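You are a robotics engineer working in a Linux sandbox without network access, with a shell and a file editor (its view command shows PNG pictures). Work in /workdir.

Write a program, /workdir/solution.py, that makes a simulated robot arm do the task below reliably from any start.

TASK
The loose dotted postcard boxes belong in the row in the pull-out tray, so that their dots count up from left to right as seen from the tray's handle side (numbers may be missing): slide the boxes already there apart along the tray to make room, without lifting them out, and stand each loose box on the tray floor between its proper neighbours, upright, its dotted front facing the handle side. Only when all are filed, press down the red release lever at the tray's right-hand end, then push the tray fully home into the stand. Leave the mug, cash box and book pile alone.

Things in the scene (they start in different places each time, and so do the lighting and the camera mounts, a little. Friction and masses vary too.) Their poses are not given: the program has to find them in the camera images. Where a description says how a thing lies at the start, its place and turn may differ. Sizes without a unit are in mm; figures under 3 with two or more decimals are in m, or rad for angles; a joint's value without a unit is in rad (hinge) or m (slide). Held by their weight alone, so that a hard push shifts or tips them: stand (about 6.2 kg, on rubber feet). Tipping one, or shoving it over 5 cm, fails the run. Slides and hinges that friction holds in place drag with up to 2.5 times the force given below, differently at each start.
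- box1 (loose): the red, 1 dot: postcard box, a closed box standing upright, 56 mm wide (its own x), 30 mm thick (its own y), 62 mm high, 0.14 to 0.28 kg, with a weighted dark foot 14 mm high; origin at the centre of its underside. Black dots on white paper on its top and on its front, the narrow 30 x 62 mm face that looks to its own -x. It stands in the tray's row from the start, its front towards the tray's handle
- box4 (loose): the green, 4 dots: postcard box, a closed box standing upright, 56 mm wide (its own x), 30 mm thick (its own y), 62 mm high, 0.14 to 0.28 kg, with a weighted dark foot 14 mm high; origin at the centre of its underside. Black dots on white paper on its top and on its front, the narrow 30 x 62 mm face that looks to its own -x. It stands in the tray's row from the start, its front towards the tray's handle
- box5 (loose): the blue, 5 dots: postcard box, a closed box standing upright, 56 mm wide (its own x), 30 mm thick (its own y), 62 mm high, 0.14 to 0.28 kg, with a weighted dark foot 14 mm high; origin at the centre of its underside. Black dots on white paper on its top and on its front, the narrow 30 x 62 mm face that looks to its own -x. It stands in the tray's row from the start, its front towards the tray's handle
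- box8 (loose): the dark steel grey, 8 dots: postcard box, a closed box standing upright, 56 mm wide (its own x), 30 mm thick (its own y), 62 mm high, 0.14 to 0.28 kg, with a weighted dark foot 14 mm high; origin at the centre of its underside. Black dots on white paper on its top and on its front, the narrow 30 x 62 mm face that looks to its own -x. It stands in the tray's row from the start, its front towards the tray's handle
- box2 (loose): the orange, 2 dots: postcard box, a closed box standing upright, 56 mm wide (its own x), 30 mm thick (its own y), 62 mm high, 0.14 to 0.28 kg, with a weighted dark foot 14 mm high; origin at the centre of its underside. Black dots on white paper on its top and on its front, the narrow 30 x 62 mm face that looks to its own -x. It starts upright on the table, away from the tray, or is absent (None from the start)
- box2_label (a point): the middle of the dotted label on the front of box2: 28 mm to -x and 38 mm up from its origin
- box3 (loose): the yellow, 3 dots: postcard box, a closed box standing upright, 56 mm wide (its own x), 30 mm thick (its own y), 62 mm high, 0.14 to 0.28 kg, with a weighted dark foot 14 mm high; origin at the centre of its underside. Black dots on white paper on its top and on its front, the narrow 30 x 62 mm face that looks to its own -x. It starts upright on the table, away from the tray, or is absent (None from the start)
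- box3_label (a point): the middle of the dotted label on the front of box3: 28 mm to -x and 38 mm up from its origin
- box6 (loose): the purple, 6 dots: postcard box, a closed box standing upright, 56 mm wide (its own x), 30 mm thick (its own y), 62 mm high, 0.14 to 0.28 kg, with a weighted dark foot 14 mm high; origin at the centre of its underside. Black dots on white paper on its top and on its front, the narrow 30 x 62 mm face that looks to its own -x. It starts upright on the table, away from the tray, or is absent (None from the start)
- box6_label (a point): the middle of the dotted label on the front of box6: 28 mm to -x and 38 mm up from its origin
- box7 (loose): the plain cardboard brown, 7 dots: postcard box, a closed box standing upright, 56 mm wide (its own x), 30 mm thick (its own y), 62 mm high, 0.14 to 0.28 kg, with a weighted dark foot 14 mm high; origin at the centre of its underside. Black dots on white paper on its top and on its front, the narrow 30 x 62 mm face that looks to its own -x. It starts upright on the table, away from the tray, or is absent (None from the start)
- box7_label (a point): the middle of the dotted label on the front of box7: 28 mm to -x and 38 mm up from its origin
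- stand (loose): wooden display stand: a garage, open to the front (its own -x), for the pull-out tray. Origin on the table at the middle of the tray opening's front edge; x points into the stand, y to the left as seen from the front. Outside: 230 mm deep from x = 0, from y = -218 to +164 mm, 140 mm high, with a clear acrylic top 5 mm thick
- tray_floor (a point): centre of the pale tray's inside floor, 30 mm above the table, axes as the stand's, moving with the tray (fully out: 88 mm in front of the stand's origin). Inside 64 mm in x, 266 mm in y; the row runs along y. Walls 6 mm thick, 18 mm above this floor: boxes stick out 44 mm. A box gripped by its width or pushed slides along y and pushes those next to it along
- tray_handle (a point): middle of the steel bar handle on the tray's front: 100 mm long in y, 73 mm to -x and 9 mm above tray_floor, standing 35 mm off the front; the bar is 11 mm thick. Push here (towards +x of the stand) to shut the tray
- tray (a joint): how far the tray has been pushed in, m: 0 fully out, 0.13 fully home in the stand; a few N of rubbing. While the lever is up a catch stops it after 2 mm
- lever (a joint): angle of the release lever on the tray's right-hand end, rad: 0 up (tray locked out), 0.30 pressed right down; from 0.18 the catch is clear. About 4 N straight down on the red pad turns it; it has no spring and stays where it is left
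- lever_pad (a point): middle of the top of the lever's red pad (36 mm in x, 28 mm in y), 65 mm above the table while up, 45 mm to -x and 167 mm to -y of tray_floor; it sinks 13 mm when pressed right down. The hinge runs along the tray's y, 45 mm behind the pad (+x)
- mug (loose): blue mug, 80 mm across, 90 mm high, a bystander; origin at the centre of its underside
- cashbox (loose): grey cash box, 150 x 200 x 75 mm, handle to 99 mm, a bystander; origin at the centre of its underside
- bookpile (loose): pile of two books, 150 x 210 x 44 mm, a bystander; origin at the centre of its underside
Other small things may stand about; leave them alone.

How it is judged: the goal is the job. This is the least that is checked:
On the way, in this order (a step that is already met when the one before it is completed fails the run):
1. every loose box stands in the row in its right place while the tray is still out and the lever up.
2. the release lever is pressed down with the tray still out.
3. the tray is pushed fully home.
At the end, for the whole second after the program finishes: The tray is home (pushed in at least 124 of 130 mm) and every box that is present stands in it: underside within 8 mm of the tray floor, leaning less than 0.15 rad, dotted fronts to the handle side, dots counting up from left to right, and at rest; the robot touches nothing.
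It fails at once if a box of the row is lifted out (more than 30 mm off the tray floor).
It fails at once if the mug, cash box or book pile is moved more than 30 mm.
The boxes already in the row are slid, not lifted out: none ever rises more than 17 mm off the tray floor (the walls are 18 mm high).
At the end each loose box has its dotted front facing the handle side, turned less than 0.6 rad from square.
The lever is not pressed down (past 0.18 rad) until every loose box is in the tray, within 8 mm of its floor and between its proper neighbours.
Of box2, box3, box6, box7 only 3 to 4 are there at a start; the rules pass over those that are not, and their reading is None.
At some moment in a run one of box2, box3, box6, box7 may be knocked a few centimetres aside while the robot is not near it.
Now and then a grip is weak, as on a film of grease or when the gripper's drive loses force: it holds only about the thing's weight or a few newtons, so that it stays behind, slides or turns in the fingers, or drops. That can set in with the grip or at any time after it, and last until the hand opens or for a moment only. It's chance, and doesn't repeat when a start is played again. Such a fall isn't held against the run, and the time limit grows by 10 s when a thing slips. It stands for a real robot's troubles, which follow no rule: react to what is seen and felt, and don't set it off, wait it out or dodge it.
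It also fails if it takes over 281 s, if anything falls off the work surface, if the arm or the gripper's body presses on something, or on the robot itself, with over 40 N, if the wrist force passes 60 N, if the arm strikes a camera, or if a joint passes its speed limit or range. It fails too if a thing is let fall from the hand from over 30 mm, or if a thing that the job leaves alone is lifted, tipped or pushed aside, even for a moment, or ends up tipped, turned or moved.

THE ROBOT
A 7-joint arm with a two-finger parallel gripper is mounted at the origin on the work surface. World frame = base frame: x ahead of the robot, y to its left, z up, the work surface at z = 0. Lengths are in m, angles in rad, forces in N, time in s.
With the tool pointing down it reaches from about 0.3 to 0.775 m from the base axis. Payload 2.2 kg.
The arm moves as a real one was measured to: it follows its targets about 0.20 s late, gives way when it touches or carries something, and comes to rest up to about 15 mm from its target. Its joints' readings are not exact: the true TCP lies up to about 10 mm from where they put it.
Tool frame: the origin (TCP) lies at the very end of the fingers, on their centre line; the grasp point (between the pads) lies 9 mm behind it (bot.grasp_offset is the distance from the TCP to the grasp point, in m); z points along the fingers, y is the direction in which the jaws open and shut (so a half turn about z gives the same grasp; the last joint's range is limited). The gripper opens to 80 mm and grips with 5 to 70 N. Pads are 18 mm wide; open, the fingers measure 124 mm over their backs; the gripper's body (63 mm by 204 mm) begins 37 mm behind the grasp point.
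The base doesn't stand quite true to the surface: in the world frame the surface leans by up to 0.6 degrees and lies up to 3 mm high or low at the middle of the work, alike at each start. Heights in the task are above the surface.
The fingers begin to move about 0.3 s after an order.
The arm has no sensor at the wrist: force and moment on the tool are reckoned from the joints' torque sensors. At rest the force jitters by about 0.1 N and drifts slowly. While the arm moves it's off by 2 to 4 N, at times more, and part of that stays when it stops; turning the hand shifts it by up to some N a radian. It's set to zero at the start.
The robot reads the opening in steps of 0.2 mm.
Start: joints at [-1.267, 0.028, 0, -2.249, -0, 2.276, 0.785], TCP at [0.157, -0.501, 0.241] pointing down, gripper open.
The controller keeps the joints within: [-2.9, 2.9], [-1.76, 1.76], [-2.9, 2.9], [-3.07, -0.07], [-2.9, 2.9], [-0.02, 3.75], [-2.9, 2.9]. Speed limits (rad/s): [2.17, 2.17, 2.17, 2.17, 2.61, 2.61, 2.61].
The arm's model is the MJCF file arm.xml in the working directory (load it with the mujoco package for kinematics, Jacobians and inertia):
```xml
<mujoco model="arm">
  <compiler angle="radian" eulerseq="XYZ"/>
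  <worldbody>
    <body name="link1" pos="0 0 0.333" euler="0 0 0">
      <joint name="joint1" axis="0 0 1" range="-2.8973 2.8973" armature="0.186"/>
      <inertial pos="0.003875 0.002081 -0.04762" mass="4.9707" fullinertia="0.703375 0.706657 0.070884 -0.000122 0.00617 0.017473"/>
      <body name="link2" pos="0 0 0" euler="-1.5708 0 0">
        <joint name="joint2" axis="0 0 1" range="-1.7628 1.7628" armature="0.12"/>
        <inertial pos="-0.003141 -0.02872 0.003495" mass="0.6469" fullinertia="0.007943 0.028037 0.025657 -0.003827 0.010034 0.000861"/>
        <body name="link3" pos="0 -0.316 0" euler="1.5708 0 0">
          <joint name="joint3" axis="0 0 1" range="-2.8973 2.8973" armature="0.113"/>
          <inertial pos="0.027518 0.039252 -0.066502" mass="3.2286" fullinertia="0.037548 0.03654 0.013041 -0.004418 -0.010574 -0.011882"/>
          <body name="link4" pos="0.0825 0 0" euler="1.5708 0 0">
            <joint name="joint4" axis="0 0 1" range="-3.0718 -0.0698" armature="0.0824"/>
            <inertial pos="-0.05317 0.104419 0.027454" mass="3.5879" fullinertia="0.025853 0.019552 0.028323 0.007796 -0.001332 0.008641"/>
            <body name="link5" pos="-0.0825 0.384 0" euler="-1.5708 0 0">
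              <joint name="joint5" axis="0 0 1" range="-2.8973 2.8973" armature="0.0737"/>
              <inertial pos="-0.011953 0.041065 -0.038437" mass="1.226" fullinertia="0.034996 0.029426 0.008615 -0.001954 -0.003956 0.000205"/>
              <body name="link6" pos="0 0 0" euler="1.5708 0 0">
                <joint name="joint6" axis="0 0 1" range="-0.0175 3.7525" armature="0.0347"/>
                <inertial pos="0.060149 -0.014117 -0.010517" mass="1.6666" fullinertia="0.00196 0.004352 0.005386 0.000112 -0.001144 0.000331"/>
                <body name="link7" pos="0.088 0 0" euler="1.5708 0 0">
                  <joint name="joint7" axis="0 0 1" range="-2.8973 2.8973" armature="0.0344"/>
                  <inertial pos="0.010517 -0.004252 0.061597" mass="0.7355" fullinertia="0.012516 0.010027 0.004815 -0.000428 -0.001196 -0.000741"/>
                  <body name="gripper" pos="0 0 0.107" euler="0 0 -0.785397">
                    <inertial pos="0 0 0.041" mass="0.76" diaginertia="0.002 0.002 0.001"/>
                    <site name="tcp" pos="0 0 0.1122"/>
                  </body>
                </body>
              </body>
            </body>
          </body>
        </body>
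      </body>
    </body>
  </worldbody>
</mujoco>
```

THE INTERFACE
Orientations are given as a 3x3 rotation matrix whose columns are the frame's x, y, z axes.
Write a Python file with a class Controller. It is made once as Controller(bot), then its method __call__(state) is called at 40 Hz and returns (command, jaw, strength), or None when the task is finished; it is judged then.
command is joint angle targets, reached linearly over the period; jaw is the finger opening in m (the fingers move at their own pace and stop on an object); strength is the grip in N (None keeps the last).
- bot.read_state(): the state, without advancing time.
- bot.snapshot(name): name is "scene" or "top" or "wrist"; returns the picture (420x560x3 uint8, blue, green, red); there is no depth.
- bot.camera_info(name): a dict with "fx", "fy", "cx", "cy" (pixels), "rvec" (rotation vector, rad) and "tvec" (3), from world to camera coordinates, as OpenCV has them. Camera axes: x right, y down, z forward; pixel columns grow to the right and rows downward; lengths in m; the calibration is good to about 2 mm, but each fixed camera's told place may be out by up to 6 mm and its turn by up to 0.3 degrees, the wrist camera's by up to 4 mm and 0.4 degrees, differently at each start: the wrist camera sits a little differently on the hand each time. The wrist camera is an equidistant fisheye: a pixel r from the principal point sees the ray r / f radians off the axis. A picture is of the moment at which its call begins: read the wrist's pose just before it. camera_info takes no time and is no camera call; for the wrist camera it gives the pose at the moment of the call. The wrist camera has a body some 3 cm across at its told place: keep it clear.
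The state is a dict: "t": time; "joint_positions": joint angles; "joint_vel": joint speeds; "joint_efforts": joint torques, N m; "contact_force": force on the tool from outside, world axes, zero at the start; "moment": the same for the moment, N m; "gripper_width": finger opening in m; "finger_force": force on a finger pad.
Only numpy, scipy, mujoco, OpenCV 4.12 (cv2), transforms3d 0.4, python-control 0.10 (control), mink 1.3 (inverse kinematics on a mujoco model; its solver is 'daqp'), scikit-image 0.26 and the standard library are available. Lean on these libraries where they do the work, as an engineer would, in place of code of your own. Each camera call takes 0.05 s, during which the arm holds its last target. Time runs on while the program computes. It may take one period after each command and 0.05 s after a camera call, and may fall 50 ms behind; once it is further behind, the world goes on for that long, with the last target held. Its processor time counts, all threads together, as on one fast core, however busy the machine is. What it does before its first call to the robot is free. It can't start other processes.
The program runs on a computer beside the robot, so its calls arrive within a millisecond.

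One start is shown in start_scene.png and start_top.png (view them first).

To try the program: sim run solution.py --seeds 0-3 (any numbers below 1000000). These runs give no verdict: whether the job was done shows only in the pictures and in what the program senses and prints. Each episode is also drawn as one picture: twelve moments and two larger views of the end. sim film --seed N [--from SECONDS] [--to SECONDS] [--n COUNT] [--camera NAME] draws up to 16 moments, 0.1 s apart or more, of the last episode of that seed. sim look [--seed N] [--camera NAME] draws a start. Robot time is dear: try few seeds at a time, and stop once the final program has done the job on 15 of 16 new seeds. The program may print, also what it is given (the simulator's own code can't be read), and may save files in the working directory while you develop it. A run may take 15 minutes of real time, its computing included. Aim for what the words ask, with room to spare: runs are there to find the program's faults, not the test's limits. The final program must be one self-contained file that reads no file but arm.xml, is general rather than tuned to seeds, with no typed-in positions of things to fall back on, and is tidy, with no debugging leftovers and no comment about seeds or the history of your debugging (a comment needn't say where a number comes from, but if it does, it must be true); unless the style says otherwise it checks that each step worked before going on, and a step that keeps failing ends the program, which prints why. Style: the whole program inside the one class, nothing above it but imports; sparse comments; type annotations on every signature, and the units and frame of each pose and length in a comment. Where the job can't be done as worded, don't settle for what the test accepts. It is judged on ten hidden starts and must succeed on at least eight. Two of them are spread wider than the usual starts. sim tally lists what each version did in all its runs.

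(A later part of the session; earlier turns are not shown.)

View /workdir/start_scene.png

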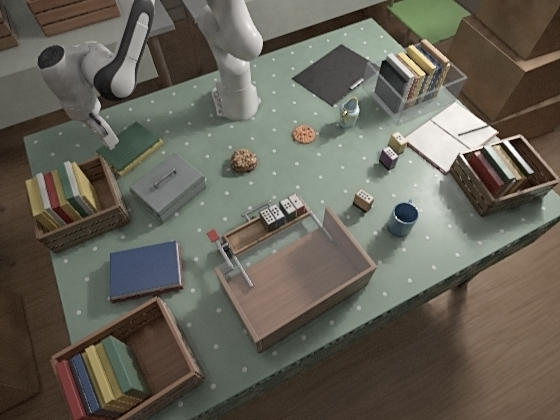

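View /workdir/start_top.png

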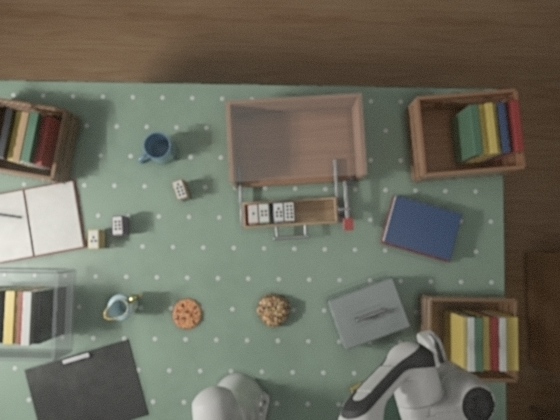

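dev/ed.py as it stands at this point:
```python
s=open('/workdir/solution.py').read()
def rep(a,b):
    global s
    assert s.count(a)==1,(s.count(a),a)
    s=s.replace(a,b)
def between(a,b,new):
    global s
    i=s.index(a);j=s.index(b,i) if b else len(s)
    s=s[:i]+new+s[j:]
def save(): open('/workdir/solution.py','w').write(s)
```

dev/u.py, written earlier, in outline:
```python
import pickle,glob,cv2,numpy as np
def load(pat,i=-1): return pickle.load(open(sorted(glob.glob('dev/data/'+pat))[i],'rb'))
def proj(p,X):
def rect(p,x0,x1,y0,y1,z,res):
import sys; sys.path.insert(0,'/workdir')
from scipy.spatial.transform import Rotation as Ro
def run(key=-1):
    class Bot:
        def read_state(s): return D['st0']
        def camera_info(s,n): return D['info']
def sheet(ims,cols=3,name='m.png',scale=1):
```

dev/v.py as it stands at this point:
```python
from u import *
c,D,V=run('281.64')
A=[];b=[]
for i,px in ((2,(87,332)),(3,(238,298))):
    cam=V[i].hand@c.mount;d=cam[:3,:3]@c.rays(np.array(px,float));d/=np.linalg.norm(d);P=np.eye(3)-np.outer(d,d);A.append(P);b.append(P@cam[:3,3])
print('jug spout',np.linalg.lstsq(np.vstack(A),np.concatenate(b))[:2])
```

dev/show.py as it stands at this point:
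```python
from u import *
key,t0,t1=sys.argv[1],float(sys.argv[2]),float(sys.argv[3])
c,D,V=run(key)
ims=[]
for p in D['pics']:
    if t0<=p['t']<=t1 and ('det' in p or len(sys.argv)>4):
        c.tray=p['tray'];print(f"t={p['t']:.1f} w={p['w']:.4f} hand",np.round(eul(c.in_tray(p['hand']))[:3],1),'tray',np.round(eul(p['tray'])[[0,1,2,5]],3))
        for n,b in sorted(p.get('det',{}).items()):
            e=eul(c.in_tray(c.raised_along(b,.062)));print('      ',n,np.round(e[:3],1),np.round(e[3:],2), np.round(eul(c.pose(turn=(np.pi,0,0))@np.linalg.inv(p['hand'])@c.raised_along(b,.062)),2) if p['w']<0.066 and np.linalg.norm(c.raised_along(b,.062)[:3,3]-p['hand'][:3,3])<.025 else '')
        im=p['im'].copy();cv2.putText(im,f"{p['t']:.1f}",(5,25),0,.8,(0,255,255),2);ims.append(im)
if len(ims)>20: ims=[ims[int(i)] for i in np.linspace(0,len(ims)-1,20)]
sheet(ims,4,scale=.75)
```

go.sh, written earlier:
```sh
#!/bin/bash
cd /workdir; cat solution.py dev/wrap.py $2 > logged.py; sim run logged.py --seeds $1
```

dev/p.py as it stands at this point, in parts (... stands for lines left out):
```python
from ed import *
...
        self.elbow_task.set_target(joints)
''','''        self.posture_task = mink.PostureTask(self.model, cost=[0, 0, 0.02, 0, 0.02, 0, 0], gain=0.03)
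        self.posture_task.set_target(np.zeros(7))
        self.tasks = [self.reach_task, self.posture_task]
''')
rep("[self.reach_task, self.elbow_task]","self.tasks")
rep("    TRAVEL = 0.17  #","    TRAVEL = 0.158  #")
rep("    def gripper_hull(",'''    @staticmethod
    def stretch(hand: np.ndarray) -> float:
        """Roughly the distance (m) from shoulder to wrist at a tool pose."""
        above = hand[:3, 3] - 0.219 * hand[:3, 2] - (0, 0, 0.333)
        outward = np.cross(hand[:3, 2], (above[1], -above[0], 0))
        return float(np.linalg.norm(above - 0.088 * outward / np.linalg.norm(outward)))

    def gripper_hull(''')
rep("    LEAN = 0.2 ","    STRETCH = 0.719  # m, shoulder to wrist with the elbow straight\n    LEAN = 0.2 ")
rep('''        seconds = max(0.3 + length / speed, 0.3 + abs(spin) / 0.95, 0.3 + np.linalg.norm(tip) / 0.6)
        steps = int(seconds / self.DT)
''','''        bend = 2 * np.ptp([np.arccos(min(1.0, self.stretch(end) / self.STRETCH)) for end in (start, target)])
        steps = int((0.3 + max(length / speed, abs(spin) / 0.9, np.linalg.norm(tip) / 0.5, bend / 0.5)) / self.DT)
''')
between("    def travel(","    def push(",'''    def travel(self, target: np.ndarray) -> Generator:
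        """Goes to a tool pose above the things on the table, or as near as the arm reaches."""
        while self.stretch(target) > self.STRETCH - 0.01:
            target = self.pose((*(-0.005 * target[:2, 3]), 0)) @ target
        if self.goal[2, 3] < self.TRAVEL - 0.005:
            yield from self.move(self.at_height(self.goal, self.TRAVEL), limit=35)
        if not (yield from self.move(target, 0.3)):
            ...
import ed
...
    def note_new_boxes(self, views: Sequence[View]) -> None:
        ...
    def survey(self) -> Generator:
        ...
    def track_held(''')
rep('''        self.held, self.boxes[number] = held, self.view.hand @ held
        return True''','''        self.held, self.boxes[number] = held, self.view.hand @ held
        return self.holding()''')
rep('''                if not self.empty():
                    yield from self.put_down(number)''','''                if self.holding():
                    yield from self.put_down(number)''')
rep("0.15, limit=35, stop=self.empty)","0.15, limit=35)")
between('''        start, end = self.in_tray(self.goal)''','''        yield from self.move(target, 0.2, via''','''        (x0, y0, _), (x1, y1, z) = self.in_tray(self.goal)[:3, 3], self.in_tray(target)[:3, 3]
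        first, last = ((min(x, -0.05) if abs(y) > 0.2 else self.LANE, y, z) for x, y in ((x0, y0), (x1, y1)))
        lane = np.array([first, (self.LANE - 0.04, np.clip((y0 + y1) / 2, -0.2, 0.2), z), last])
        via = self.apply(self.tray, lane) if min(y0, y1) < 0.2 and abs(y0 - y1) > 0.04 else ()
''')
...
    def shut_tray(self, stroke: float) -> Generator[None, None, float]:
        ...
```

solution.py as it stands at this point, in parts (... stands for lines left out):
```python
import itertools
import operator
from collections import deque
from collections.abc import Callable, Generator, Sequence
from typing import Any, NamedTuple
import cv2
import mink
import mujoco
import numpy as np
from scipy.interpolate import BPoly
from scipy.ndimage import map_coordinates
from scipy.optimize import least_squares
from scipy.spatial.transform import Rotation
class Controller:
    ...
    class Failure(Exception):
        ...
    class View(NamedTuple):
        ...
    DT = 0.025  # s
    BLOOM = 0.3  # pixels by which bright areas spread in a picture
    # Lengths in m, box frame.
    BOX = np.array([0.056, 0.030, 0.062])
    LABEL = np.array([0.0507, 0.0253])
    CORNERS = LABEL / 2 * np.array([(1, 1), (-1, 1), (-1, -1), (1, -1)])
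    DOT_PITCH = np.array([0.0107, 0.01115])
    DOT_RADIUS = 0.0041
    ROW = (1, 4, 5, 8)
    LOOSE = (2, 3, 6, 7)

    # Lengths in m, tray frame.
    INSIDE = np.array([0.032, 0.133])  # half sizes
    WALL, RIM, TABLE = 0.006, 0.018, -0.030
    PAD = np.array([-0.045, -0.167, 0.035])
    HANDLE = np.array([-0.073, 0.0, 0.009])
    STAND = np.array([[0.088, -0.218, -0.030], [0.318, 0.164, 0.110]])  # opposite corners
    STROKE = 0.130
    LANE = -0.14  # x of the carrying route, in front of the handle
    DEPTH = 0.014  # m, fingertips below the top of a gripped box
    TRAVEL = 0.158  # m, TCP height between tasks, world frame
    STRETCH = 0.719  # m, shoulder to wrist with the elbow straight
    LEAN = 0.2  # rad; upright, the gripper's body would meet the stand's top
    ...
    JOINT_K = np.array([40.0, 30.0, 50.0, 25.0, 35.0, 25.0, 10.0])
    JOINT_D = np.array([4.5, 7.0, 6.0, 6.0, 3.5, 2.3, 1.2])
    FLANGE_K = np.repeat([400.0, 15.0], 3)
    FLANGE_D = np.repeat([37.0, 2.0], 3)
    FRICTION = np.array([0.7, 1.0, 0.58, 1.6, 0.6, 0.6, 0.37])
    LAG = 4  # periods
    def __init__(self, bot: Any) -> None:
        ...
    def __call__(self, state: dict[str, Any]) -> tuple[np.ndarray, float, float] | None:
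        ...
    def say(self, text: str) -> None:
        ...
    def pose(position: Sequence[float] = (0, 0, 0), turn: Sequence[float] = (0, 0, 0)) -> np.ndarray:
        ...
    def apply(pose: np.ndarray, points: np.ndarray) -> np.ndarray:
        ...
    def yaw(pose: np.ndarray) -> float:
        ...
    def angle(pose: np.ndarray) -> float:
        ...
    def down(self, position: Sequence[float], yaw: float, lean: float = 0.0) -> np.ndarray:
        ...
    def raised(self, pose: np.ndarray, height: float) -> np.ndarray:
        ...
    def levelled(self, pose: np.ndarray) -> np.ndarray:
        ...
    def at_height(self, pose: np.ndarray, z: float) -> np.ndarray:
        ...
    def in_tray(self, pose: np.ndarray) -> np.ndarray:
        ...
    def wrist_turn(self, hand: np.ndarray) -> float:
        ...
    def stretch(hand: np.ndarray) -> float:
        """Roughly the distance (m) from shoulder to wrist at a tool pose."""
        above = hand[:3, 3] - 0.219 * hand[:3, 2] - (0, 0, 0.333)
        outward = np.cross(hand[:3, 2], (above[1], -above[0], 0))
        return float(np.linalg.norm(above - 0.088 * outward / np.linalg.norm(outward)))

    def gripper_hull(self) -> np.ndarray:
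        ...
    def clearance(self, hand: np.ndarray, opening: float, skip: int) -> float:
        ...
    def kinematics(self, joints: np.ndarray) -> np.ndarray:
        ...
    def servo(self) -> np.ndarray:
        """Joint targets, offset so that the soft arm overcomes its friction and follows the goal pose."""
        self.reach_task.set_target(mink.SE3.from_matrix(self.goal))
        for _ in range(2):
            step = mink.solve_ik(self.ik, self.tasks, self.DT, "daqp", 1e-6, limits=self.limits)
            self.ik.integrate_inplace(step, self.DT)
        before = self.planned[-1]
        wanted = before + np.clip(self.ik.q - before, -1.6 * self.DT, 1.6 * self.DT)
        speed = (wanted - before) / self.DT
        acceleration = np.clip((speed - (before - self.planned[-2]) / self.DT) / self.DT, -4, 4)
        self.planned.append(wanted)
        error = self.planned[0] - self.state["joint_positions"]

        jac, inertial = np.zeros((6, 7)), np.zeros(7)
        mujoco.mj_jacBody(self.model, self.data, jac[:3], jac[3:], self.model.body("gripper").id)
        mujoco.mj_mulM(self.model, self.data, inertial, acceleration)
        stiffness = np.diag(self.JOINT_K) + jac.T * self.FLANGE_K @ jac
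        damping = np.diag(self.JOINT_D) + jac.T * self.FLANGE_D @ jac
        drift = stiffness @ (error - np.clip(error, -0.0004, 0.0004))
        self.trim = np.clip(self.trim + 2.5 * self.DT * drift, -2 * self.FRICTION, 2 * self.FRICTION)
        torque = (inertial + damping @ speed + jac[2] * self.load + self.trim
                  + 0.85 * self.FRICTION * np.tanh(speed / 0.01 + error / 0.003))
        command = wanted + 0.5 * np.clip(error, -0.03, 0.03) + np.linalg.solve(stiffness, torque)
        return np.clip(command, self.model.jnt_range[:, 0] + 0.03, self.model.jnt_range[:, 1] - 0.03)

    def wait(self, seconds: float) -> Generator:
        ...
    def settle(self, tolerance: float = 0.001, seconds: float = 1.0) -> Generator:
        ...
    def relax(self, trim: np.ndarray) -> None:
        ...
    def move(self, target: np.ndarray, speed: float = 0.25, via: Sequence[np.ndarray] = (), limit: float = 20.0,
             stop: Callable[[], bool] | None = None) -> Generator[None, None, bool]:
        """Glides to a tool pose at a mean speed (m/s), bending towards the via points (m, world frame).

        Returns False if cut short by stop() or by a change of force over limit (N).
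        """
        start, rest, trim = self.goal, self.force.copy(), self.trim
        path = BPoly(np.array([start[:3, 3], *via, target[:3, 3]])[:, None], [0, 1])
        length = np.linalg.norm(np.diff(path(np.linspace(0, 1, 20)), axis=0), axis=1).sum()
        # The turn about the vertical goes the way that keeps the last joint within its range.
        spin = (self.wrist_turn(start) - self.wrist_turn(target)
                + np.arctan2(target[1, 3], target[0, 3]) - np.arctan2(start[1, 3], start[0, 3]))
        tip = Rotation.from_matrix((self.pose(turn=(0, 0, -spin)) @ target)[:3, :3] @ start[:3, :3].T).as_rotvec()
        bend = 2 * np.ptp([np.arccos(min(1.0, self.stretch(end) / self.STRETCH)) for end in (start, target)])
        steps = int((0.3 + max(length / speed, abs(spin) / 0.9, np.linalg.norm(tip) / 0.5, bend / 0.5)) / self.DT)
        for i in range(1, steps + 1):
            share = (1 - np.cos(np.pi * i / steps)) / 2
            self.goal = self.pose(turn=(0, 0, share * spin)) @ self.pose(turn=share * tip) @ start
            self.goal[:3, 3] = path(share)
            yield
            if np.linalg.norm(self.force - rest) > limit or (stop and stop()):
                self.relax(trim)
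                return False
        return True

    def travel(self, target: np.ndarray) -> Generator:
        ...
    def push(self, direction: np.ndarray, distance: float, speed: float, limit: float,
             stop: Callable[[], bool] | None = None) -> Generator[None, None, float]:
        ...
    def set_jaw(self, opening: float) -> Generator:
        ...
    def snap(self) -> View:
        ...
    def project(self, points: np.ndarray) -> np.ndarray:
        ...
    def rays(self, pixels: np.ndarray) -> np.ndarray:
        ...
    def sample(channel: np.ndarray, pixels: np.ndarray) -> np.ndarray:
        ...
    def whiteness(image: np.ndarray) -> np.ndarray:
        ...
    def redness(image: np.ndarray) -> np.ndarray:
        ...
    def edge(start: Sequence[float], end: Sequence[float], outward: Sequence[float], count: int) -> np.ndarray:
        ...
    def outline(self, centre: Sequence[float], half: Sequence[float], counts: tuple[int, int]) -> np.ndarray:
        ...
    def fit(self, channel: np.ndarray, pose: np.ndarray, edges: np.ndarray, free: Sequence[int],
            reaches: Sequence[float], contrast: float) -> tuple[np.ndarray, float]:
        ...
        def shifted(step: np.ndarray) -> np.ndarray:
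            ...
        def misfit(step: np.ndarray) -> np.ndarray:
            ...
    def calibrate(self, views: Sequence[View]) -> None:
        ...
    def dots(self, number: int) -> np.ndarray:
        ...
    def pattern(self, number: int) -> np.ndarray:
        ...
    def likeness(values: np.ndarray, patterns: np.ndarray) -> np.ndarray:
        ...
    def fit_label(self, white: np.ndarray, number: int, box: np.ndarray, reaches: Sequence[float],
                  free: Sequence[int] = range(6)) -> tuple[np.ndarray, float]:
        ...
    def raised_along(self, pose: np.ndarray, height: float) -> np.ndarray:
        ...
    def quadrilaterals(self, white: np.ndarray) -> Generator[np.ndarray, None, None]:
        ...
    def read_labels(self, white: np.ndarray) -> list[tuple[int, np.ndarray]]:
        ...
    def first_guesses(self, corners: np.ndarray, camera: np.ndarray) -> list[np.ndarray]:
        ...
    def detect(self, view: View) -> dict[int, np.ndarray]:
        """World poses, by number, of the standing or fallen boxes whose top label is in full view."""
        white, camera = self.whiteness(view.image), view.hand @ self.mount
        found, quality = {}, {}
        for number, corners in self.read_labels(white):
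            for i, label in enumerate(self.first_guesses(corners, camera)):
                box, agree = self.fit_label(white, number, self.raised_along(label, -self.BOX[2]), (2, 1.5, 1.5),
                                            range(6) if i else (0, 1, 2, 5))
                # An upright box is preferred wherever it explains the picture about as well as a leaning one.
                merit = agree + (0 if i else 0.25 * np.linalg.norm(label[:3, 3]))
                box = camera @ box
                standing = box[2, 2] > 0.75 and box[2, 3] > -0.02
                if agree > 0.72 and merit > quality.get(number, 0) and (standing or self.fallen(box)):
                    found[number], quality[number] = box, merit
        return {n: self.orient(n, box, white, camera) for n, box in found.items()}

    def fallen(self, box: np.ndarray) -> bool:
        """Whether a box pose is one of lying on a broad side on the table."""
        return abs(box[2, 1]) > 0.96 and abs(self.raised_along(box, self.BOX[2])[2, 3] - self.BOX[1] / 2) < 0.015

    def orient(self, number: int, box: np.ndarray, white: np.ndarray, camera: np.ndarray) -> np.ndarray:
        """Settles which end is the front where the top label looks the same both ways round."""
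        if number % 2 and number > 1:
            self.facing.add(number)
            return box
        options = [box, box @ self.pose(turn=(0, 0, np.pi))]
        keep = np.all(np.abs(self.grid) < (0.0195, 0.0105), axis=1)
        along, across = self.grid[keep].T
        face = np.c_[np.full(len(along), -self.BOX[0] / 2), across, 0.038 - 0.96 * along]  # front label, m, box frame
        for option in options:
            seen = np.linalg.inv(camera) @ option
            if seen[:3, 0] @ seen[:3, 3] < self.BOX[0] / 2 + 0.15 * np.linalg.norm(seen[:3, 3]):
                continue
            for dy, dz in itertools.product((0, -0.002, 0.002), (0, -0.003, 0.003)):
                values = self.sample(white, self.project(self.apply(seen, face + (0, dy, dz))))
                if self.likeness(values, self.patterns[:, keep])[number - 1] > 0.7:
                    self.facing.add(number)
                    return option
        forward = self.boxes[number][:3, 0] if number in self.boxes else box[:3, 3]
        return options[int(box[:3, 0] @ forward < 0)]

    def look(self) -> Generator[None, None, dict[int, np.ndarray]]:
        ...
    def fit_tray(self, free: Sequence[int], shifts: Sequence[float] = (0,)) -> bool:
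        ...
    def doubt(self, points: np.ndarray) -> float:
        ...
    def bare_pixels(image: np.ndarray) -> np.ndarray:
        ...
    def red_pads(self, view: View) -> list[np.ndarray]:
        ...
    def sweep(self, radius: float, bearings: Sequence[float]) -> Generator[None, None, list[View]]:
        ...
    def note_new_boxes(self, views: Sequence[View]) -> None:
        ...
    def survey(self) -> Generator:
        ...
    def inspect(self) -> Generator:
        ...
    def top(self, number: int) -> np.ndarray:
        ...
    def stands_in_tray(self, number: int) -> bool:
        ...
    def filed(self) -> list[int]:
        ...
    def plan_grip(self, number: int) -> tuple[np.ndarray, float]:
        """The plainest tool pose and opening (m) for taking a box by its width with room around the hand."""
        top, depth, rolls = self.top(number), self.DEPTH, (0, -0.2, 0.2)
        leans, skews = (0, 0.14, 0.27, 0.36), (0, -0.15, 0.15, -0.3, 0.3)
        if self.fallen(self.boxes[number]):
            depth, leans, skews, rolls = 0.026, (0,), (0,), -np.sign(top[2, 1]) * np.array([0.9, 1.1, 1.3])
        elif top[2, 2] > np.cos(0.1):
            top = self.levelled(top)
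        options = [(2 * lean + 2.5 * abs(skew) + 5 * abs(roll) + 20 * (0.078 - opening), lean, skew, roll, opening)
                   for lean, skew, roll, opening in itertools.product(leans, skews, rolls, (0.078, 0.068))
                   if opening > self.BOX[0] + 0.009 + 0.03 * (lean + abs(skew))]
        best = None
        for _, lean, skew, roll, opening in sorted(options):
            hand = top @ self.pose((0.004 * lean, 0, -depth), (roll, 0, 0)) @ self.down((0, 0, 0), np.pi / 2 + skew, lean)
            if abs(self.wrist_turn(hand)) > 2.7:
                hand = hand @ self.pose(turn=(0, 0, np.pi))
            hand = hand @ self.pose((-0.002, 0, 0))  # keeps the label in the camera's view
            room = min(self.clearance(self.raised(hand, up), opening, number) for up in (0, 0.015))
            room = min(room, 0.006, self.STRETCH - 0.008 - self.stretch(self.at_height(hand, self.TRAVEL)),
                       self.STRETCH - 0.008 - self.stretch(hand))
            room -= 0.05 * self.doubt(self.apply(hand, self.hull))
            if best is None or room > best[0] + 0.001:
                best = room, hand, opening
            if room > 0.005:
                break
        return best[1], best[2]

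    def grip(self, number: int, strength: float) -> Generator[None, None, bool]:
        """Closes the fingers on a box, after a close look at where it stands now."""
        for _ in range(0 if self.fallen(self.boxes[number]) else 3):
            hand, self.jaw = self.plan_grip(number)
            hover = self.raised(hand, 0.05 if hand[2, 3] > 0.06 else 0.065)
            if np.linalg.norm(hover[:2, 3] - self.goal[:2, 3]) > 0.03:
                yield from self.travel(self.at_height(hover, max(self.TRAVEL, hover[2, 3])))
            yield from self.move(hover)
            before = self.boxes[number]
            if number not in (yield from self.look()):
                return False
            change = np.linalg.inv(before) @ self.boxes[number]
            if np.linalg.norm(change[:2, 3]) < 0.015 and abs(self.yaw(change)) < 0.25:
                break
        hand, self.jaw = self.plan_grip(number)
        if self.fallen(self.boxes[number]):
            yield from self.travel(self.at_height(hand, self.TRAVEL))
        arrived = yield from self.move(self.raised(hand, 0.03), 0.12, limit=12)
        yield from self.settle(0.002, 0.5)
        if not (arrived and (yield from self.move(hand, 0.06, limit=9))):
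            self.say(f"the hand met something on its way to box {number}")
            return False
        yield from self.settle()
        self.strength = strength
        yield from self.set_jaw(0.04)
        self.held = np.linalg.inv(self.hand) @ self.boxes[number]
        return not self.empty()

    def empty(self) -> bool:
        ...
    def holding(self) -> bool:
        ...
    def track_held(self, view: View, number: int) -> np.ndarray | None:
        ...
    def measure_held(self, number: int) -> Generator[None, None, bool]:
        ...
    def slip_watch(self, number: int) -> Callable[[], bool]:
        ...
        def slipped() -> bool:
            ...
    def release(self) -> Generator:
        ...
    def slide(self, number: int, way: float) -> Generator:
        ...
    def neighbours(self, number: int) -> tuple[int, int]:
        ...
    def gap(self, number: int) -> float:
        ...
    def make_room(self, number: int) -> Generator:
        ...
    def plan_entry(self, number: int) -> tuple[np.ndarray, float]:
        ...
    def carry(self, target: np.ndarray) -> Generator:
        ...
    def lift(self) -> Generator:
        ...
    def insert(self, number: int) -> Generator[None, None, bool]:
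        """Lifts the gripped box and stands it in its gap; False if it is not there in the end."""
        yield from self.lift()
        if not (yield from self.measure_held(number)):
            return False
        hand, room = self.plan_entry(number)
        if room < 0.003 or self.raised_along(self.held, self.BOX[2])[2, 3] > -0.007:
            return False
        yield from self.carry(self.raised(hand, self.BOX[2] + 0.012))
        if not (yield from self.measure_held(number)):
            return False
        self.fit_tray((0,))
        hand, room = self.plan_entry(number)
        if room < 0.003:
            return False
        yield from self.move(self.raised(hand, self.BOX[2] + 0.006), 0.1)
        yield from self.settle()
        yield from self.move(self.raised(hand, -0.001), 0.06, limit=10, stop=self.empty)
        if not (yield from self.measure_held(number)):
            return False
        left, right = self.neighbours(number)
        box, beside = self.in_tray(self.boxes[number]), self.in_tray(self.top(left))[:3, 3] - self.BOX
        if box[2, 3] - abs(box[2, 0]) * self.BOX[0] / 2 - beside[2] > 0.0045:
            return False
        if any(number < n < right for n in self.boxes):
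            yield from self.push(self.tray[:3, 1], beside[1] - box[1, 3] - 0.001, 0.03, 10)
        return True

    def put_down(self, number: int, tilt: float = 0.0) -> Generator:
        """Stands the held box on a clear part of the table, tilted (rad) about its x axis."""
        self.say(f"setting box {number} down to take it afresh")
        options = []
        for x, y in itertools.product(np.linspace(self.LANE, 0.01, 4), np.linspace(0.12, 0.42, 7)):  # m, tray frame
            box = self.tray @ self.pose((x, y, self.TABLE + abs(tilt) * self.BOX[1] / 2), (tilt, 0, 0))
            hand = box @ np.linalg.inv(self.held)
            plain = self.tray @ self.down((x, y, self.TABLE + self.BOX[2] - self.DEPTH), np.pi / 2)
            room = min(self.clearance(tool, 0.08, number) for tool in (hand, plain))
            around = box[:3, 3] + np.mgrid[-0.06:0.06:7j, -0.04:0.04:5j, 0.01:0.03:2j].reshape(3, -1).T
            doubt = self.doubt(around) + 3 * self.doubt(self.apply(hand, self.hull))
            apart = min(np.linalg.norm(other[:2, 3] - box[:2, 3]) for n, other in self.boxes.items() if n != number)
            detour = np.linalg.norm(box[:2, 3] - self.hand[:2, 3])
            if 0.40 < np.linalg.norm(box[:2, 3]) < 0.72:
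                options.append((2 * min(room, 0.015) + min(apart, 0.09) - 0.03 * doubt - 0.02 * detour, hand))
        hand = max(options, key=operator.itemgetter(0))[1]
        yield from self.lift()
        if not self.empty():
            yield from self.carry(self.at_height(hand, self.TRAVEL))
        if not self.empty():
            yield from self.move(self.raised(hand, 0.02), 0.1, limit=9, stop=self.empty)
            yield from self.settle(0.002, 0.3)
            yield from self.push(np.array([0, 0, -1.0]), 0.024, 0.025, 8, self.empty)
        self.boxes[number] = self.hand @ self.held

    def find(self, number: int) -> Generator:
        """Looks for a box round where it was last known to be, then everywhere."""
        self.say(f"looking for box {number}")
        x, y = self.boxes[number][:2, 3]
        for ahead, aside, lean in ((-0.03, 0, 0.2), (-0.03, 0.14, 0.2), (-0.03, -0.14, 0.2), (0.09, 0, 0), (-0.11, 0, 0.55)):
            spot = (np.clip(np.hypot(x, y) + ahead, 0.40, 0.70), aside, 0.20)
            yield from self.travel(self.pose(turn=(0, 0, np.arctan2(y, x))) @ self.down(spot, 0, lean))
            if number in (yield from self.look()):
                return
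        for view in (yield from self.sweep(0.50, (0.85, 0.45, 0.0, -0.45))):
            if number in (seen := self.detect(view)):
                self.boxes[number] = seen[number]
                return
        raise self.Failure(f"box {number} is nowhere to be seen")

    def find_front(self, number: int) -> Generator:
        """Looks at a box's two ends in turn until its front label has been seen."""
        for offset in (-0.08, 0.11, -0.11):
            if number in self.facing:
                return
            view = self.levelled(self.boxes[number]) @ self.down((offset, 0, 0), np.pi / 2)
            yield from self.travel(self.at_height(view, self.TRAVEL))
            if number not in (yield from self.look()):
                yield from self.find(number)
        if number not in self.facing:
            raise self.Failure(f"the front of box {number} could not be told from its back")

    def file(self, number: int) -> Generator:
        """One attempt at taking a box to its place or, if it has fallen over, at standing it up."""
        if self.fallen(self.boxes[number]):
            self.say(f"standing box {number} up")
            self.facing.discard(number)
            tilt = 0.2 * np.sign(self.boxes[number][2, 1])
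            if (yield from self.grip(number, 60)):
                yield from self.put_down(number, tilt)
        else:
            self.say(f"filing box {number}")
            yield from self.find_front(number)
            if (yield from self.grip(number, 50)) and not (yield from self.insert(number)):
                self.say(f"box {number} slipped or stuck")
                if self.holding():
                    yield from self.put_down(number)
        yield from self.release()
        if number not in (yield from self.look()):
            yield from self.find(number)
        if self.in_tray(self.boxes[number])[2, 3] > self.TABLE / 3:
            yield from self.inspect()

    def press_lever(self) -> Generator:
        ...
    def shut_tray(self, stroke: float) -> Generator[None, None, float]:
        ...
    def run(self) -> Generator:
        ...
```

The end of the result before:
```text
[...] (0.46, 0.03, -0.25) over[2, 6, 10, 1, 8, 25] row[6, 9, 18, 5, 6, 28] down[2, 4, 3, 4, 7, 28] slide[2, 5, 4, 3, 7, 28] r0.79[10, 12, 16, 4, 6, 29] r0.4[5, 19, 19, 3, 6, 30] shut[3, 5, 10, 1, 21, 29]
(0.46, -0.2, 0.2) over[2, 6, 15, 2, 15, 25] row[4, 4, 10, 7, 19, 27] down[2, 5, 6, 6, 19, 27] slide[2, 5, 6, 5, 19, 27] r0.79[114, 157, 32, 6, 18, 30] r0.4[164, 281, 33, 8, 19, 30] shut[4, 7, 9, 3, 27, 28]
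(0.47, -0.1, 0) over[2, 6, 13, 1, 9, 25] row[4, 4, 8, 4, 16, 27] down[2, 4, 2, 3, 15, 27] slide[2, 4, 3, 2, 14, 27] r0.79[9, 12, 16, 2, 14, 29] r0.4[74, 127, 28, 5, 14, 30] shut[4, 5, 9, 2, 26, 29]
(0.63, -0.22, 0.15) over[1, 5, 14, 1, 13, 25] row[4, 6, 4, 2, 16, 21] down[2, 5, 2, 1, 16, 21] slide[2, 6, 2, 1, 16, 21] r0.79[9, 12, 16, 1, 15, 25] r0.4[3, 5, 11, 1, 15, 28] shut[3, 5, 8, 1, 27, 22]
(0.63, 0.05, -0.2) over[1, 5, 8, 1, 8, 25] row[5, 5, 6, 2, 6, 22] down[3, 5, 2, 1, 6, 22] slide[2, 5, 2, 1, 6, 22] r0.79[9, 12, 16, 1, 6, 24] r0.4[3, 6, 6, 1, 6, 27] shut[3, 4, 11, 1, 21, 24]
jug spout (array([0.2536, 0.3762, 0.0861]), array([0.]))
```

```bash
cd /workdir; cat > dev/p.py <<'E'
from ed import *
rep('''        while self.stretch(target) > self.STRETCH - 0.01:
            target = self.pose((*(-0.005 * target[:2, 3]), 0)) @ target
''','')
rep(" above the things on the table, or as near as the arm reaches."," above the things on the table, rising first if need be.")
rep("    def gripper_hull(",'''    def within_reach(self, hand: np.ndarray) -> np.ndarray:
        """A tool pose, shifted radially if it would fold or straighten the elbow too far."""
        for _ in range(3):
            stretch = self.stretch(hand)
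            shift = np.clip(stretch, 0.25, self.STRETCH - 0.008) - stretch
            hand = self.pose((*(shift * hand[:2, 3] / np.linalg.norm(hand[:2, 3])), 0)) @ hand
        return hand

    def gripper_hull(''')
rep("        start, rest, trim = self.goal, self.force.copy(), self.trim\n","        start, target, rest, trim = self.goal, self.within_reach(target), self.force.copy(), self.trim\n")
rep("            self.goal[:3, 3] = path(share)\n","            self.goal[:3, 3] = path(share)\n            self.goal = self.within_reach(self.goal)\n")
rep("bend / 0.5","bend / 0.4")
rep("        via = self.apply(self.tray, lane) if min(y0, y1) < 0.2 and abs(y0 - y1) > 0.04 else ()\n","""        lane = self.apply(self.tray, lane)
        lane[:, :2] *= np.maximum(1, 0.39 / np.linalg.norm(lane[:, :2], axis=1, keepdims=True))
        via = lane if min(y0, y1) < 0.2 and abs(y0 - y1) > 0.04 else ()
""")
save()
E
python dev/p.py; python dev/mot.py
cat > dev/fault1.py <<'E'

_Log = Controller
class Controller(_Log):
    """injects faults: lays box on its side, drops during carry and descent; stops early"""
    n=0
    def insert(s,number):
        s.n+=1
        if s.n==1:
            yield from s.lift()
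            sign=1 if s.tray[1,3]<-0.1 else -1
            h=s.tray@s.down((-0.10,0.27,-0.03+0.034),np.pi/2)
            h=h@s.pose(turn=(0,sign*0.95,0))
            yield from s.move(s.at_height(h,0.16),0.2)
            yield from s.move(s.at_height(h,0.05),0.1)
            s.say('FAULT topple'); yield from s.set_jaw(0.08); yield from s.wait(0.5)
            yield from s.move(s.at_height(h,0.16),0.1); s.jaw=0.04; yield from s.wait(1)
            s.boxes[number]=s.tray@s.pose((-0.1,0.27,0)); return False
        if s.n in (2,3): s.arm=s.n
        return (yield from super().insert(number))
    arm=0; until=0
    def __call__(s,st):
        r=super().__call__(st)
        if r is None: return r
        p=s.in_tray(s.hand)[:3,3]
        if s.arm==2 and p[1]<0.2 and p[2]>0.11 or s.arm==3 and abs(p[0])<0.02 and p[1]<0.13 and p[2]<0.125 and st['joint_vel'][1]>0.04:
            s.arm=0; s.until=st['t']+0.25; s.say(f'FAULT drop {p}')
        return (r[0],0.066,r[2]) if st['t']<s.until else r
    def make_room(s,n):
        if s.n>=3 and 2 in s.filed() or s.n>4: raise s.Failure('test over')
        yield from super().make_room(n)
E
time ./go.sh 3,0 dev/fault1.py
```

```text
(0.5, 0, -0.08) over[2, 6, 11, 1, 8, 25] row[4, 6, 7, 3, 11, 26] down[2, 4, 2, 2, 10, 26] slide[3, 3, 3, 1, 10, 26] r0.79[4, 8, 8, 2, 9, 28] r0.4[3, 4, 10, 1, 9, 28] shut[3, 5, 10, 1, 23, 28]
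(0.46, 0.03, -0.25) over[2, 6, 10, 1, 8, 25] row[6, 9, 18, 5, 6, 28] down[2, 4, 3, 4, 7, 28] slide[2, 4, 4, 3, 7, 28] r0.79[4, 8, 7, 4, 6, 28] r0.4[3, 4, 10, 1, 6, 28] shut[3, 4, 10, 1, 21, 29]
(0.46, -0.2, 0.2) over[2, 6, 15, 2, 15, 25] row[4, 4, 10, 7, 19, 27] down[2, 6, 6, 6, 19, 27] slide[3, 5, 6, 5, 19, 27] r0.79[7, 79, 24, 6, 18, 29] r0.4[3, 6, 14, 3, 18, 29] shut[3, 5, 9, 3, 27, 28]
(0.47, -0.1, 0) over[2, 6, 13, 1, 9, 25] row[5, 4, 7, 4, 16, 27] down[3, 7, 2, 3, 15, 27] slide[3, 5, 3, 2, 14, 27] r0.79[4, 6, 11, 2, 14, 29] r0.4[3, 5, 12, 2, 14, 29] shut[3, 5, 9, 2, 26, 29]
(0.63, -0.22, 0.15) over[1, 5, 10, 1, 13, 25] row[26, 34, 12, 2, 16, 21] down[2, 4, 2, 2, 16, 21] slide[2, 7, 2, 2, 16, 23] r0.79[4, 8, 11, 1, 15, 25] r0.4[4, 5, 11, 2, 15, 28] shut[77, 135, 22, 1, 27, 22]
(0.63, 0.05, -0.2) over[2, 5, 6, 1, 8, 25] row[4, 6, 5, 1, 6, 22] down[2, 7, 2, 1, 6, 22] slide[3, 4, 2, 1, 6, 22] r0.79[5, 6, 7, 1, 6, 24] r0.4[3, 8, 6, 1, 6, 27] shut[34, 47, 14, 1, 21, 24]
seed 3: ran (59.22 s, 2.72 s of it while the program computed)
  peaks (forces smoothed over 0.04 s; joint_speed as a share of its limit): {'wrist_N': 20.13, 'joint_speed': 0.44}
  printed:
      13.9 s  loose boxes: [2, 3, 6]
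      13.9 s  sliding box 4 by -94 mm
      23.7 s  filing box 2
      32.3 s  FAULT topple
      35.5 s  box 2 slipped or stuck
      37.5 s  looking for box 2
      57.1 s  giving up: box 2 is nowhere to be seen
    dev/data/r_1799221559.84.pkl mount [-0.4  0.2  0.5]
seed 0: ran (69.43 s, 3.05 s of it while the program computed)
  peaks (forces smoothed over 0.04 s; joint_speed as a share of its limit): {'wrist_N': 22.39, 'joint_speed': 0.65}
  printed:
       9.1 s  loose boxes: [2, 3, 6, 7]
       9.1 s  sliding box 4 by -135 mm
      22.3 s  filing box 2
      32.6 s  FAULT topple
      35.9 s  box 2 slipped or stuck
      38.2 s  filing box 2
      46.2 s  FAULT drop [-0.13849146  0.19796995  0.12376155]
      47.7 s  box 2 slipped or stuck
      49.6 s  filing box 2
      53.8 s  filing box 2
      62.0 s  FAULT drop [-0.01883862  0.07026783  0.12385182]
      62.6 s  box 2 slipped or stuck
      67.8 s  giving up: test over
    dev/data/r_1799221575.29.pkl mount [ 2.1 -1.1 -0.1]
seed 0 drawn, picture: /workdir/pics/film_23_0.png
seed 3 drawn, picture: /workdir/pics/film_23_3.png
2 run

real	1m20.579s
user	0m0.031s
sys	0m0.008s
```

```bash
cd /workdir; sed -i 's/outward = np.cross(hand\[:3, 2\], (above\[1\], -above\[0\], 0))/outward = np.cross((above[1], -above[0], 0), hand[:3, 2])/' solution.py; cat > dev/v.py <<'E'
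from u import *
c,D,V=run('262.68')
e=[]
for l in D['log'][::20]:
    h=c.kinematics(l['joint_positions']);e.append((c.stretch(h),np.linalg.norm(c.data.body('link6').xpos-(0,0,.333))))
e=np.array(e);print(e.min(0),e.max(0),np.abs(e[:,0]-e[:,1]).max())
E
python dev/v.py; python dev/mot.py; python dev/show.py 559.84 32 60 all | tail -30
```

View /workdir/m.png

```text
[0.3236 0.3236] [0.7018 0.7018] 0.0023079017077707875
(0.5, 0, -0.08) over[2, 6, 11, 1, 8, 25] row[4, 7, 9, 3, 11, 26] down[2, 5, 2, 2, 10, 26] slide[3, 3, 3, 1, 10, 26] r0.79[5, 9, 10, 2, 9, 28] r0.4[3, 5, 10, 1, 9, 28] shut[3, 5, 10, 1, 23, 28]
(0.46, 0.03, -0.25) over[2, 6, 10, 1, 8, 25] row[6, 9, 18, 5, 6, 28] down[2, 5, 3, 4, 7, 28] slide[2, 4, 4, 3, 7, 28] r0.79[5, 9, 9, 4, 6, 28] r0.4[3, 4, 9, 1, 6, 28] shut[3, 5, 10, 1, 21, 29]
(0.46, -0.2, 0.2) over[2, 6, 15, 2, 15, 25] row[4, 5, 10, 7, 19, 27] down[2, 6, 6, 6, 19, 27] slide[2, 5, 6, 5, 19, 27] r0.79[9, 83, 24, 6, 18, 29] r0.4[3, 5, 14, 3, 18, 29] shut[3, 5, 9, 3, 27, 28]
(0.47, -0.1, 0) over[2, 6, 13, 1, 9, 25] row[4, 5, 8, 4, 16, 27] down[2, 5, 2, 3, 15, 27] slide[3, 4, 3, 2, 14, 27] r0.79[5, 9, 10, 2, 14, 29] r0.4[3, 5, 12, 2, 14, 29] shut[3, 5, 9, 2, 26, 29]
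(0.63, -0.22, 0.15) over[1, 5, 14, 1, 13, 25] row[5, 5, 6, 2, 16, 21] down[2, 6, 1, 1, 16, 21] slide[2, 5, 2, 1, 16, 21] r0.79[5, 9, 10, 1, 15, 25] r0.4[3, 7, 11, 1, 15, 28] shut[3, 4, 10, 1, 27, 22]
(0.63, 0.05, -0.2) over[2, 6, 10, 1, 8, 25] row[5, 5, 7, 2, 6, 22] down[3, 5, 2, 1, 6, 22] slide[2, 5, 2, 1, 6, 22] r0.79[5, 9, 12, 1, 6, 24] r0.4[3, 7, 6, 1, 6, 27] shut[3, 4, 11, 1, 21, 24]
       3 [-131.3  266.8   26.3] [0.   0.   0.29] 
t=41.6 w=0.0779 hand [-181.8  388.3  169.1] tray [591.199 -54.699  32.008   0.019]
       3 [-130.2  266.4   26.8] [0.   0.   0.29] 
t=43.2 w=0.0779 hand [-75.4 130.1 167. ] tray [591.199 -54.699  32.008   0.019]
       1 [ 0.9 69.8 62.4] [0. 0. 0.] 
       3 [-133.   267.7   25. ] [0.  0.  0.3] 
t=46.3 w=0.0779 hand [-19.8 303.4 167.9] tray [591.199 -54.699  32.008   0.019]
       3 [-134.7  263.4   24. ] [0.   0.   0.29] 
       6 [  0.2 441.9  29. ] [ 0.    0.   -0.42] 
t=51.1 w=0.0779 hand [-201.4  227.7  168. ] tray [591.199 -54.699  32.008   0.019]
       3 [-130.3  270.8   29.7] [0.  0.  0.3] 
t=53.2 w=0.0779 hand [-252.9  434.9  267.7] tray [591.199 -54.699  32.008   0.019]
       3 [-126.8  264.7   24.2] [0.   0.   0.29] 
       6 [  4.8 444.9  29.9] [ 0.    0.   -0.43] 
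t=54.4 w=0.0779 hand [-137.2  274.4  267. ] tray [591.199 -54.699  32.008   0.019]
       1 [ 3.4 69.6 60.6] [ 0.  0. -0.] 
       3 [-129.2  266.2   26. ] [0.   0.   0.28] 
       6 [  3.  443.9  30.6] [ 0.    0.   -0.42] 
t=55.7 w=0.0779 hand [-91.7  56.8 267.1] tray [591.199 -54.699  32.008   0.019]
       1 [ 2.  68.9 61.6] [0.   0.   0.01] 
       3 [-130.2  265.6   27.3] [ 0.19 -0.08  0.24] 
       4 [  3.5 -54.8  62.7] [0. 0. 0.] 
       5 [  1.7 -85.7  62.1] [0.   0.   0.01] 
       8 [   1.7 -115.6   63.4] [0. 0. 0.] 
t=57.1 w=0.0779 hand [-145.4 -159.1  267.1] tray [591.199 -54.699  32.008   0.019]
       1 [ 0.  67.7 60.3] [0. 0. 0.] 
       3 [-131.2  256.8   30.6] [0.  0.  0.3] 
       4 [  2.1 -55.5  60.8] [0.   0.   0.01] 
       5 [ -0.  -86.1  61.9] [0.   0.   0.01] 
       8 [   0.2 -116.5   62.4] [0.   0.   0.01]
```

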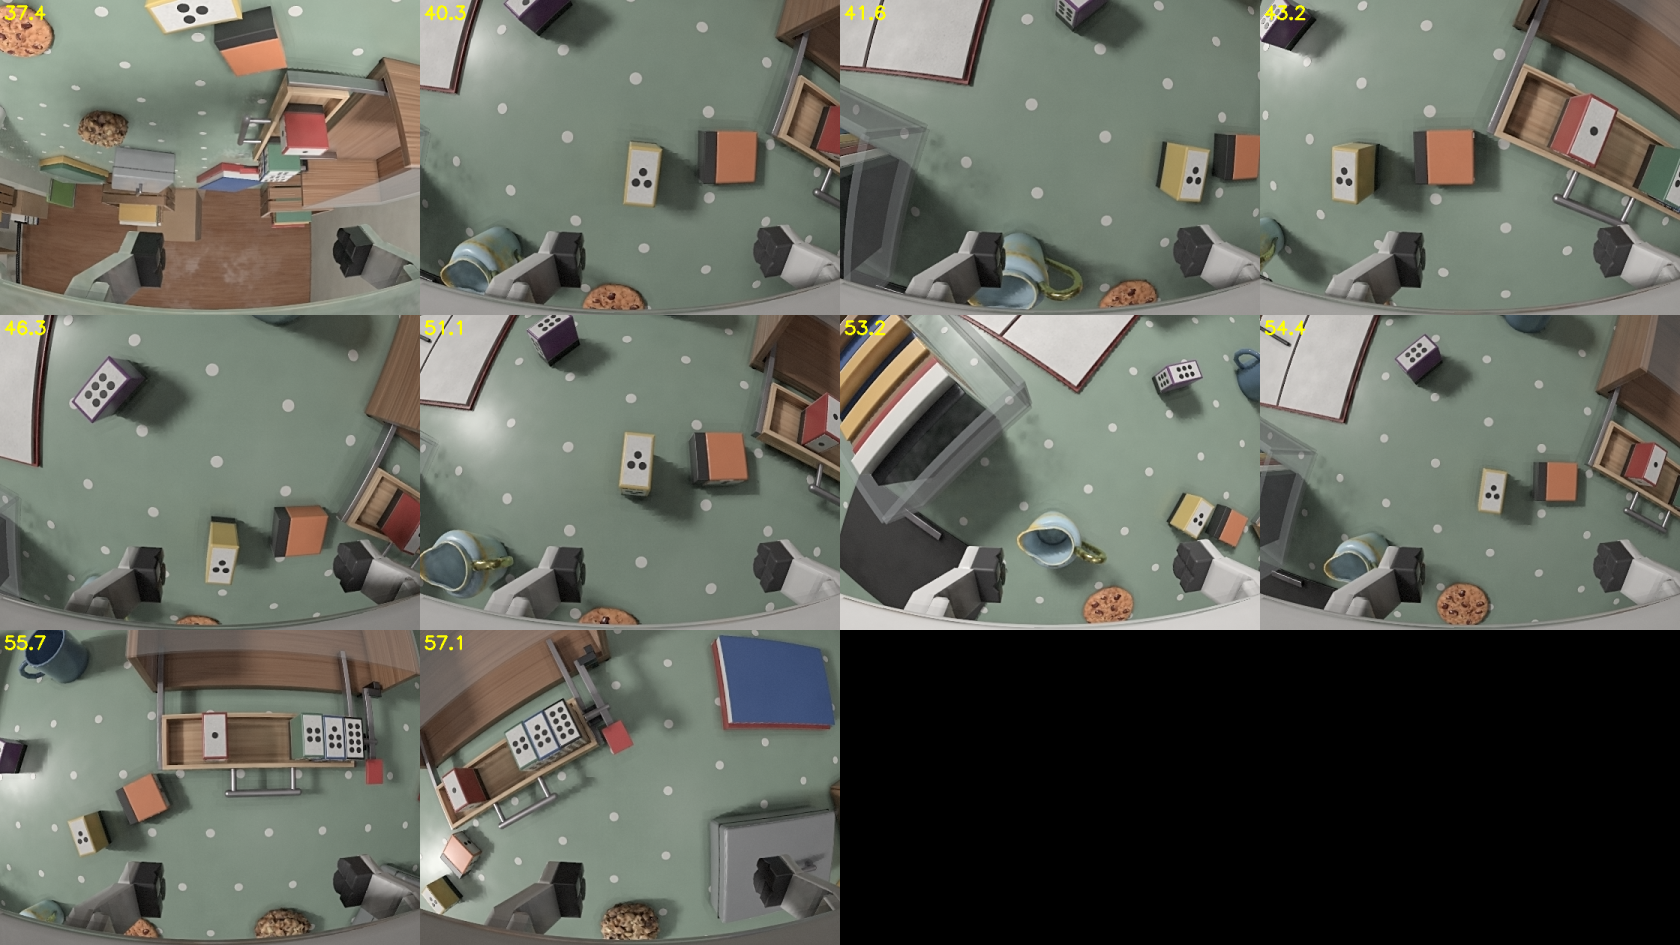

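```bash
cd /workdir; cat > dev/p.py <<'E'
from ed import *
rep('''                standing = box[2, 2] > 0.75 and box[2, 3] > -0.02
                if agree > 0.72 and merit > quality.get(number, 0) and (standing or self.fallen(box)):''','''                if agree > 0.72 and merit > quality.get(number, 0) and box[2, 2] > 0.75 and box[2, 3] > -0.02:''')
rep("of the standing or fallen boxes whose","of the standing boxes whose")
rep("    LOOSE = (2, 3, 6, 7)\n","    LOOSE = (2, 3, 6, 7)\n    HUES = {2: 20, 3: 50, 6: 295, 7: 28}  # degrees\n    FOOT = 0.014\n")
between("    def fallen(","    def orient(",'''    def detect_fallen(self, view: View, number: int) -> np.ndarray | None:
        """World pose of a box lying on a broad side, from its colour and dark foot; the front is not known."""
        camera, cell, table = view.hand @ self.mount, 0.0015, self.tray[2, 3] + self.TABLE
        ground = np.stack(np.mgrid[-0.2:0.2:cell, -0.2:0.2:cell, 0:1], -1)[:, :, 0] + (*camera[:2, 3], table + self.BOX[1])
        pixels = self.project(self.apply(np.linalg.inv(camera), ground)).astype(np.float32)
        plan = cv2.remap(view.image, pixels, None, cv2.INTER_LINEAR, borderValue=(128, 128, 128))
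        hue, saturation, value = cv2.split(cv2.cvtColor(plan.astype(np.float32), cv2.COLOR_BGR2HSV))
        coloured = (np.abs(hue - self.HUES[number]) < 22) & (saturation > 0.2)
        dark = ~coloured & (value < 0.5 * np.median(value))
        for n in set(self.boxes) - {number}:
            coloured &= np.linalg.norm(ground[..., :2] - self.boxes[n][:2, 3], axis=2) > 0.03
        offsets = np.stack(np.mgrid[-36:37, -36:37], -1) @ (cell, cell * 1j)
        best, found = 1.3, None
        for heading in np.arange(0, 2 * np.pi, 0.06):
            local = offsets * np.exp(-1j * heading)
            up, aside = local.real + self.BOX[2] / 2, np.abs(local.imag) - self.BOX[0] / 2  # m, box frame
            face = (aside < 0) & (self.FOOT < up) & (up < self.BOX[2])
            foot = (aside < 0) & (0 < up) & (up <= self.FOOT)
            border = (aside < 0.008) & (0 < up) & (up < self.BOX[2] + 0.008) & ~face
            score = (cv2.filter2D(coloured.astype(np.float32), -1, face / face.sum() - border / border.sum())
                     + cv2.filter2D(dark.astype(np.float32), -1, 0.7 * foot / foot.sum()))
            if score.max() > best:
                best, middle = score.max(), ground.reshape(-1, 3)[score.argmax()] - (0, 0, self.BOX[1] / 2)
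                side = np.sign(np.sin(heading - np.arctan2(middle[1], middle[0])))
                lying = self.pose(middle, (0, 0, heading - side * np.pi / 2)) @ self.pose(turn=(-side * np.pi / 2, 0, 0))
                found = self.raised_along(lying, -self.BOX[2] / 2)
        return found

    def fallen(self, number: int) -> bool:
        return bool(self.boxes[number][2, 2] < 0.3)

''')
import ed
ed.s=ed.s.replace("self.fallen(self.boxes[number])","self.fallen(number)")
rep("np.array([0.9, 1.1, 1.3])","np.array([0.9, 1.1, np.pi / 2])")
rep("        yield from self.carry(self.raised(hand, self.BOX[2] + 0.012))\n","""        hover = self.raised(hand, self.BOX[2] + 0.012)
        yield from self.carry(self.levelled(hover @ self.held) @ np.linalg.inv(self.held))
        yield from self.move(hover, stop=self.empty)
""")
rep("self.TABLE + abs(tilt) * self.BOX[1] / 2","self.TABLE + abs(np.sin(tilt)) * self.BOX[1] / 2")
rep('"""Stands the held box on a clear','"""Sets the held box on a clear')
between("    def find(","    def find_front(",'''    def find(self, number: int) -> Generator:
        """Looks for a box, standing or fallen, round where it was last known to be, then everywhere."""
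        self.say(f"looking for box {number}")
        x, y = self.boxes[number][:2, 3]
        near = [(np.hypot(x, y) + ahead, np.arctan2(y, x) + aside) for ahead, aside in ((0, 0), (0, -0.25), (0, 0.25))]
        for radius, bearing in near + list(itertools.product((0.65, 0.45), (-0.4, 0.0, 0.4, 0.8))):
            for _ in range(2):
                above = self.down((max(radius - 0.03, 0.38), 0.018, 0.22), 0, 0.2)
                yield from self.travel(self.pose(turn=(0, 0, bearing)) @ above)
                if number in (yield from self.look()):
                    return
                box = self.detect_fallen(self.view, number)
                if box is None:
                    break
                x, y = self.raised_along(box, self.BOX[2] / 2)[:2, 3]
                if np.linalg.norm((self.view.hand @ self.mount)[:2, 3] - (x, y)) < 0.05:
                    self.boxes[number] = box
                    return
                radius, bearing = np.hypot(x, y) - 0.02, np.arctan2(y, x)
        raise self.Failure(f"box {number} is nowhere to be seen")

''')
rep('''            tilt = 0.2 * np.sign(self.boxes[number][2, 1])
            if (yield from self.grip(number, 60)):
                yield from self.put_down(number, tilt)
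''','''            side = np.sign(self.boxes[number][2, 1])
            if (yield from self.grip(number, 60)):
                # Let go a little tilted, it rights itself; if it had to be taken square on, it is only moved clear.
                yield from self.put_down(number, side * (0.2 if self.held[2, 2] < -0.3 else np.pi / 2))
''')
rep("-1.6 * self.DT, 1.6 * self.DT","-1.5 * self.DT, 1.5 * self.DT")
save()
E
python dev/p.py; cat > dev/v.py <<'E'
from u import *
import time
c,D,V=run('559.84')
for p,v in zip(D['pics'],V):
    if 'det' not in p: continue
    c.boxes.update(p['det'])
    for n in (2,3,6,7):
        t=time.process_time();b=c.detect_fallen(v,n)
        if b is not None: print(round(p['t'],1),n,round(time.process_time()-t,2),c.raised_along(b,.031)[:3,3],b[:3,2],b[:3,0])
E
python dev/v.py
```

```text
3.2 2 0.64 [0.5609 0.211  0.017 ] [0.0707 0.9975 0.    ] [ 0.9975 -0.0707  0.    ]
40.3 2 0.61 [0.5075 0.1267 0.017 ] [ 0.378  -0.9258  0.    ] [0.9258 0.378  0.    ]
40.3 7 0.53 [0.5075 0.1267 0.017 ] [ 0.378  -0.9258  0.    ] [0.9258 0.378  0.    ]
43.2 2 0.52 [0.5147 0.1088 0.017 ] [-0.3979  0.9174  0.    ] [0.9174 0.3979 0.    ]
43.2 7 0.55 [0.5147 0.1088 0.017 ] [-0.3979  0.9174  0.    ] [0.9174 0.3979 0.    ]
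51.1 2 0.61 [0.506  0.1298 0.017 ] [ 0.378  -0.9258  0.    ] [0.9258 0.378  0.    ]
51.1 6 0.61 [0.5795 0.3848 0.017 ] [0.1896 0.9819 0.    ] [ 0.9819 -0.1896  0.    ]
51.1 7 0.61 [0.506  0.1298 0.017 ] [ 0.378  -0.9258  0.    ] [0.9258 0.378  0.    ]
54.4 2 0.61 [0.5082 0.127  0.017 ] [ 0.378  -0.9258  0.    ] [0.9258 0.378  0.    ]
54.4 7 0.61 [0.5082 0.127  0.017 ] [ 0.378  -0.9258  0.    ] [0.9258 0.378  0.    ]
```

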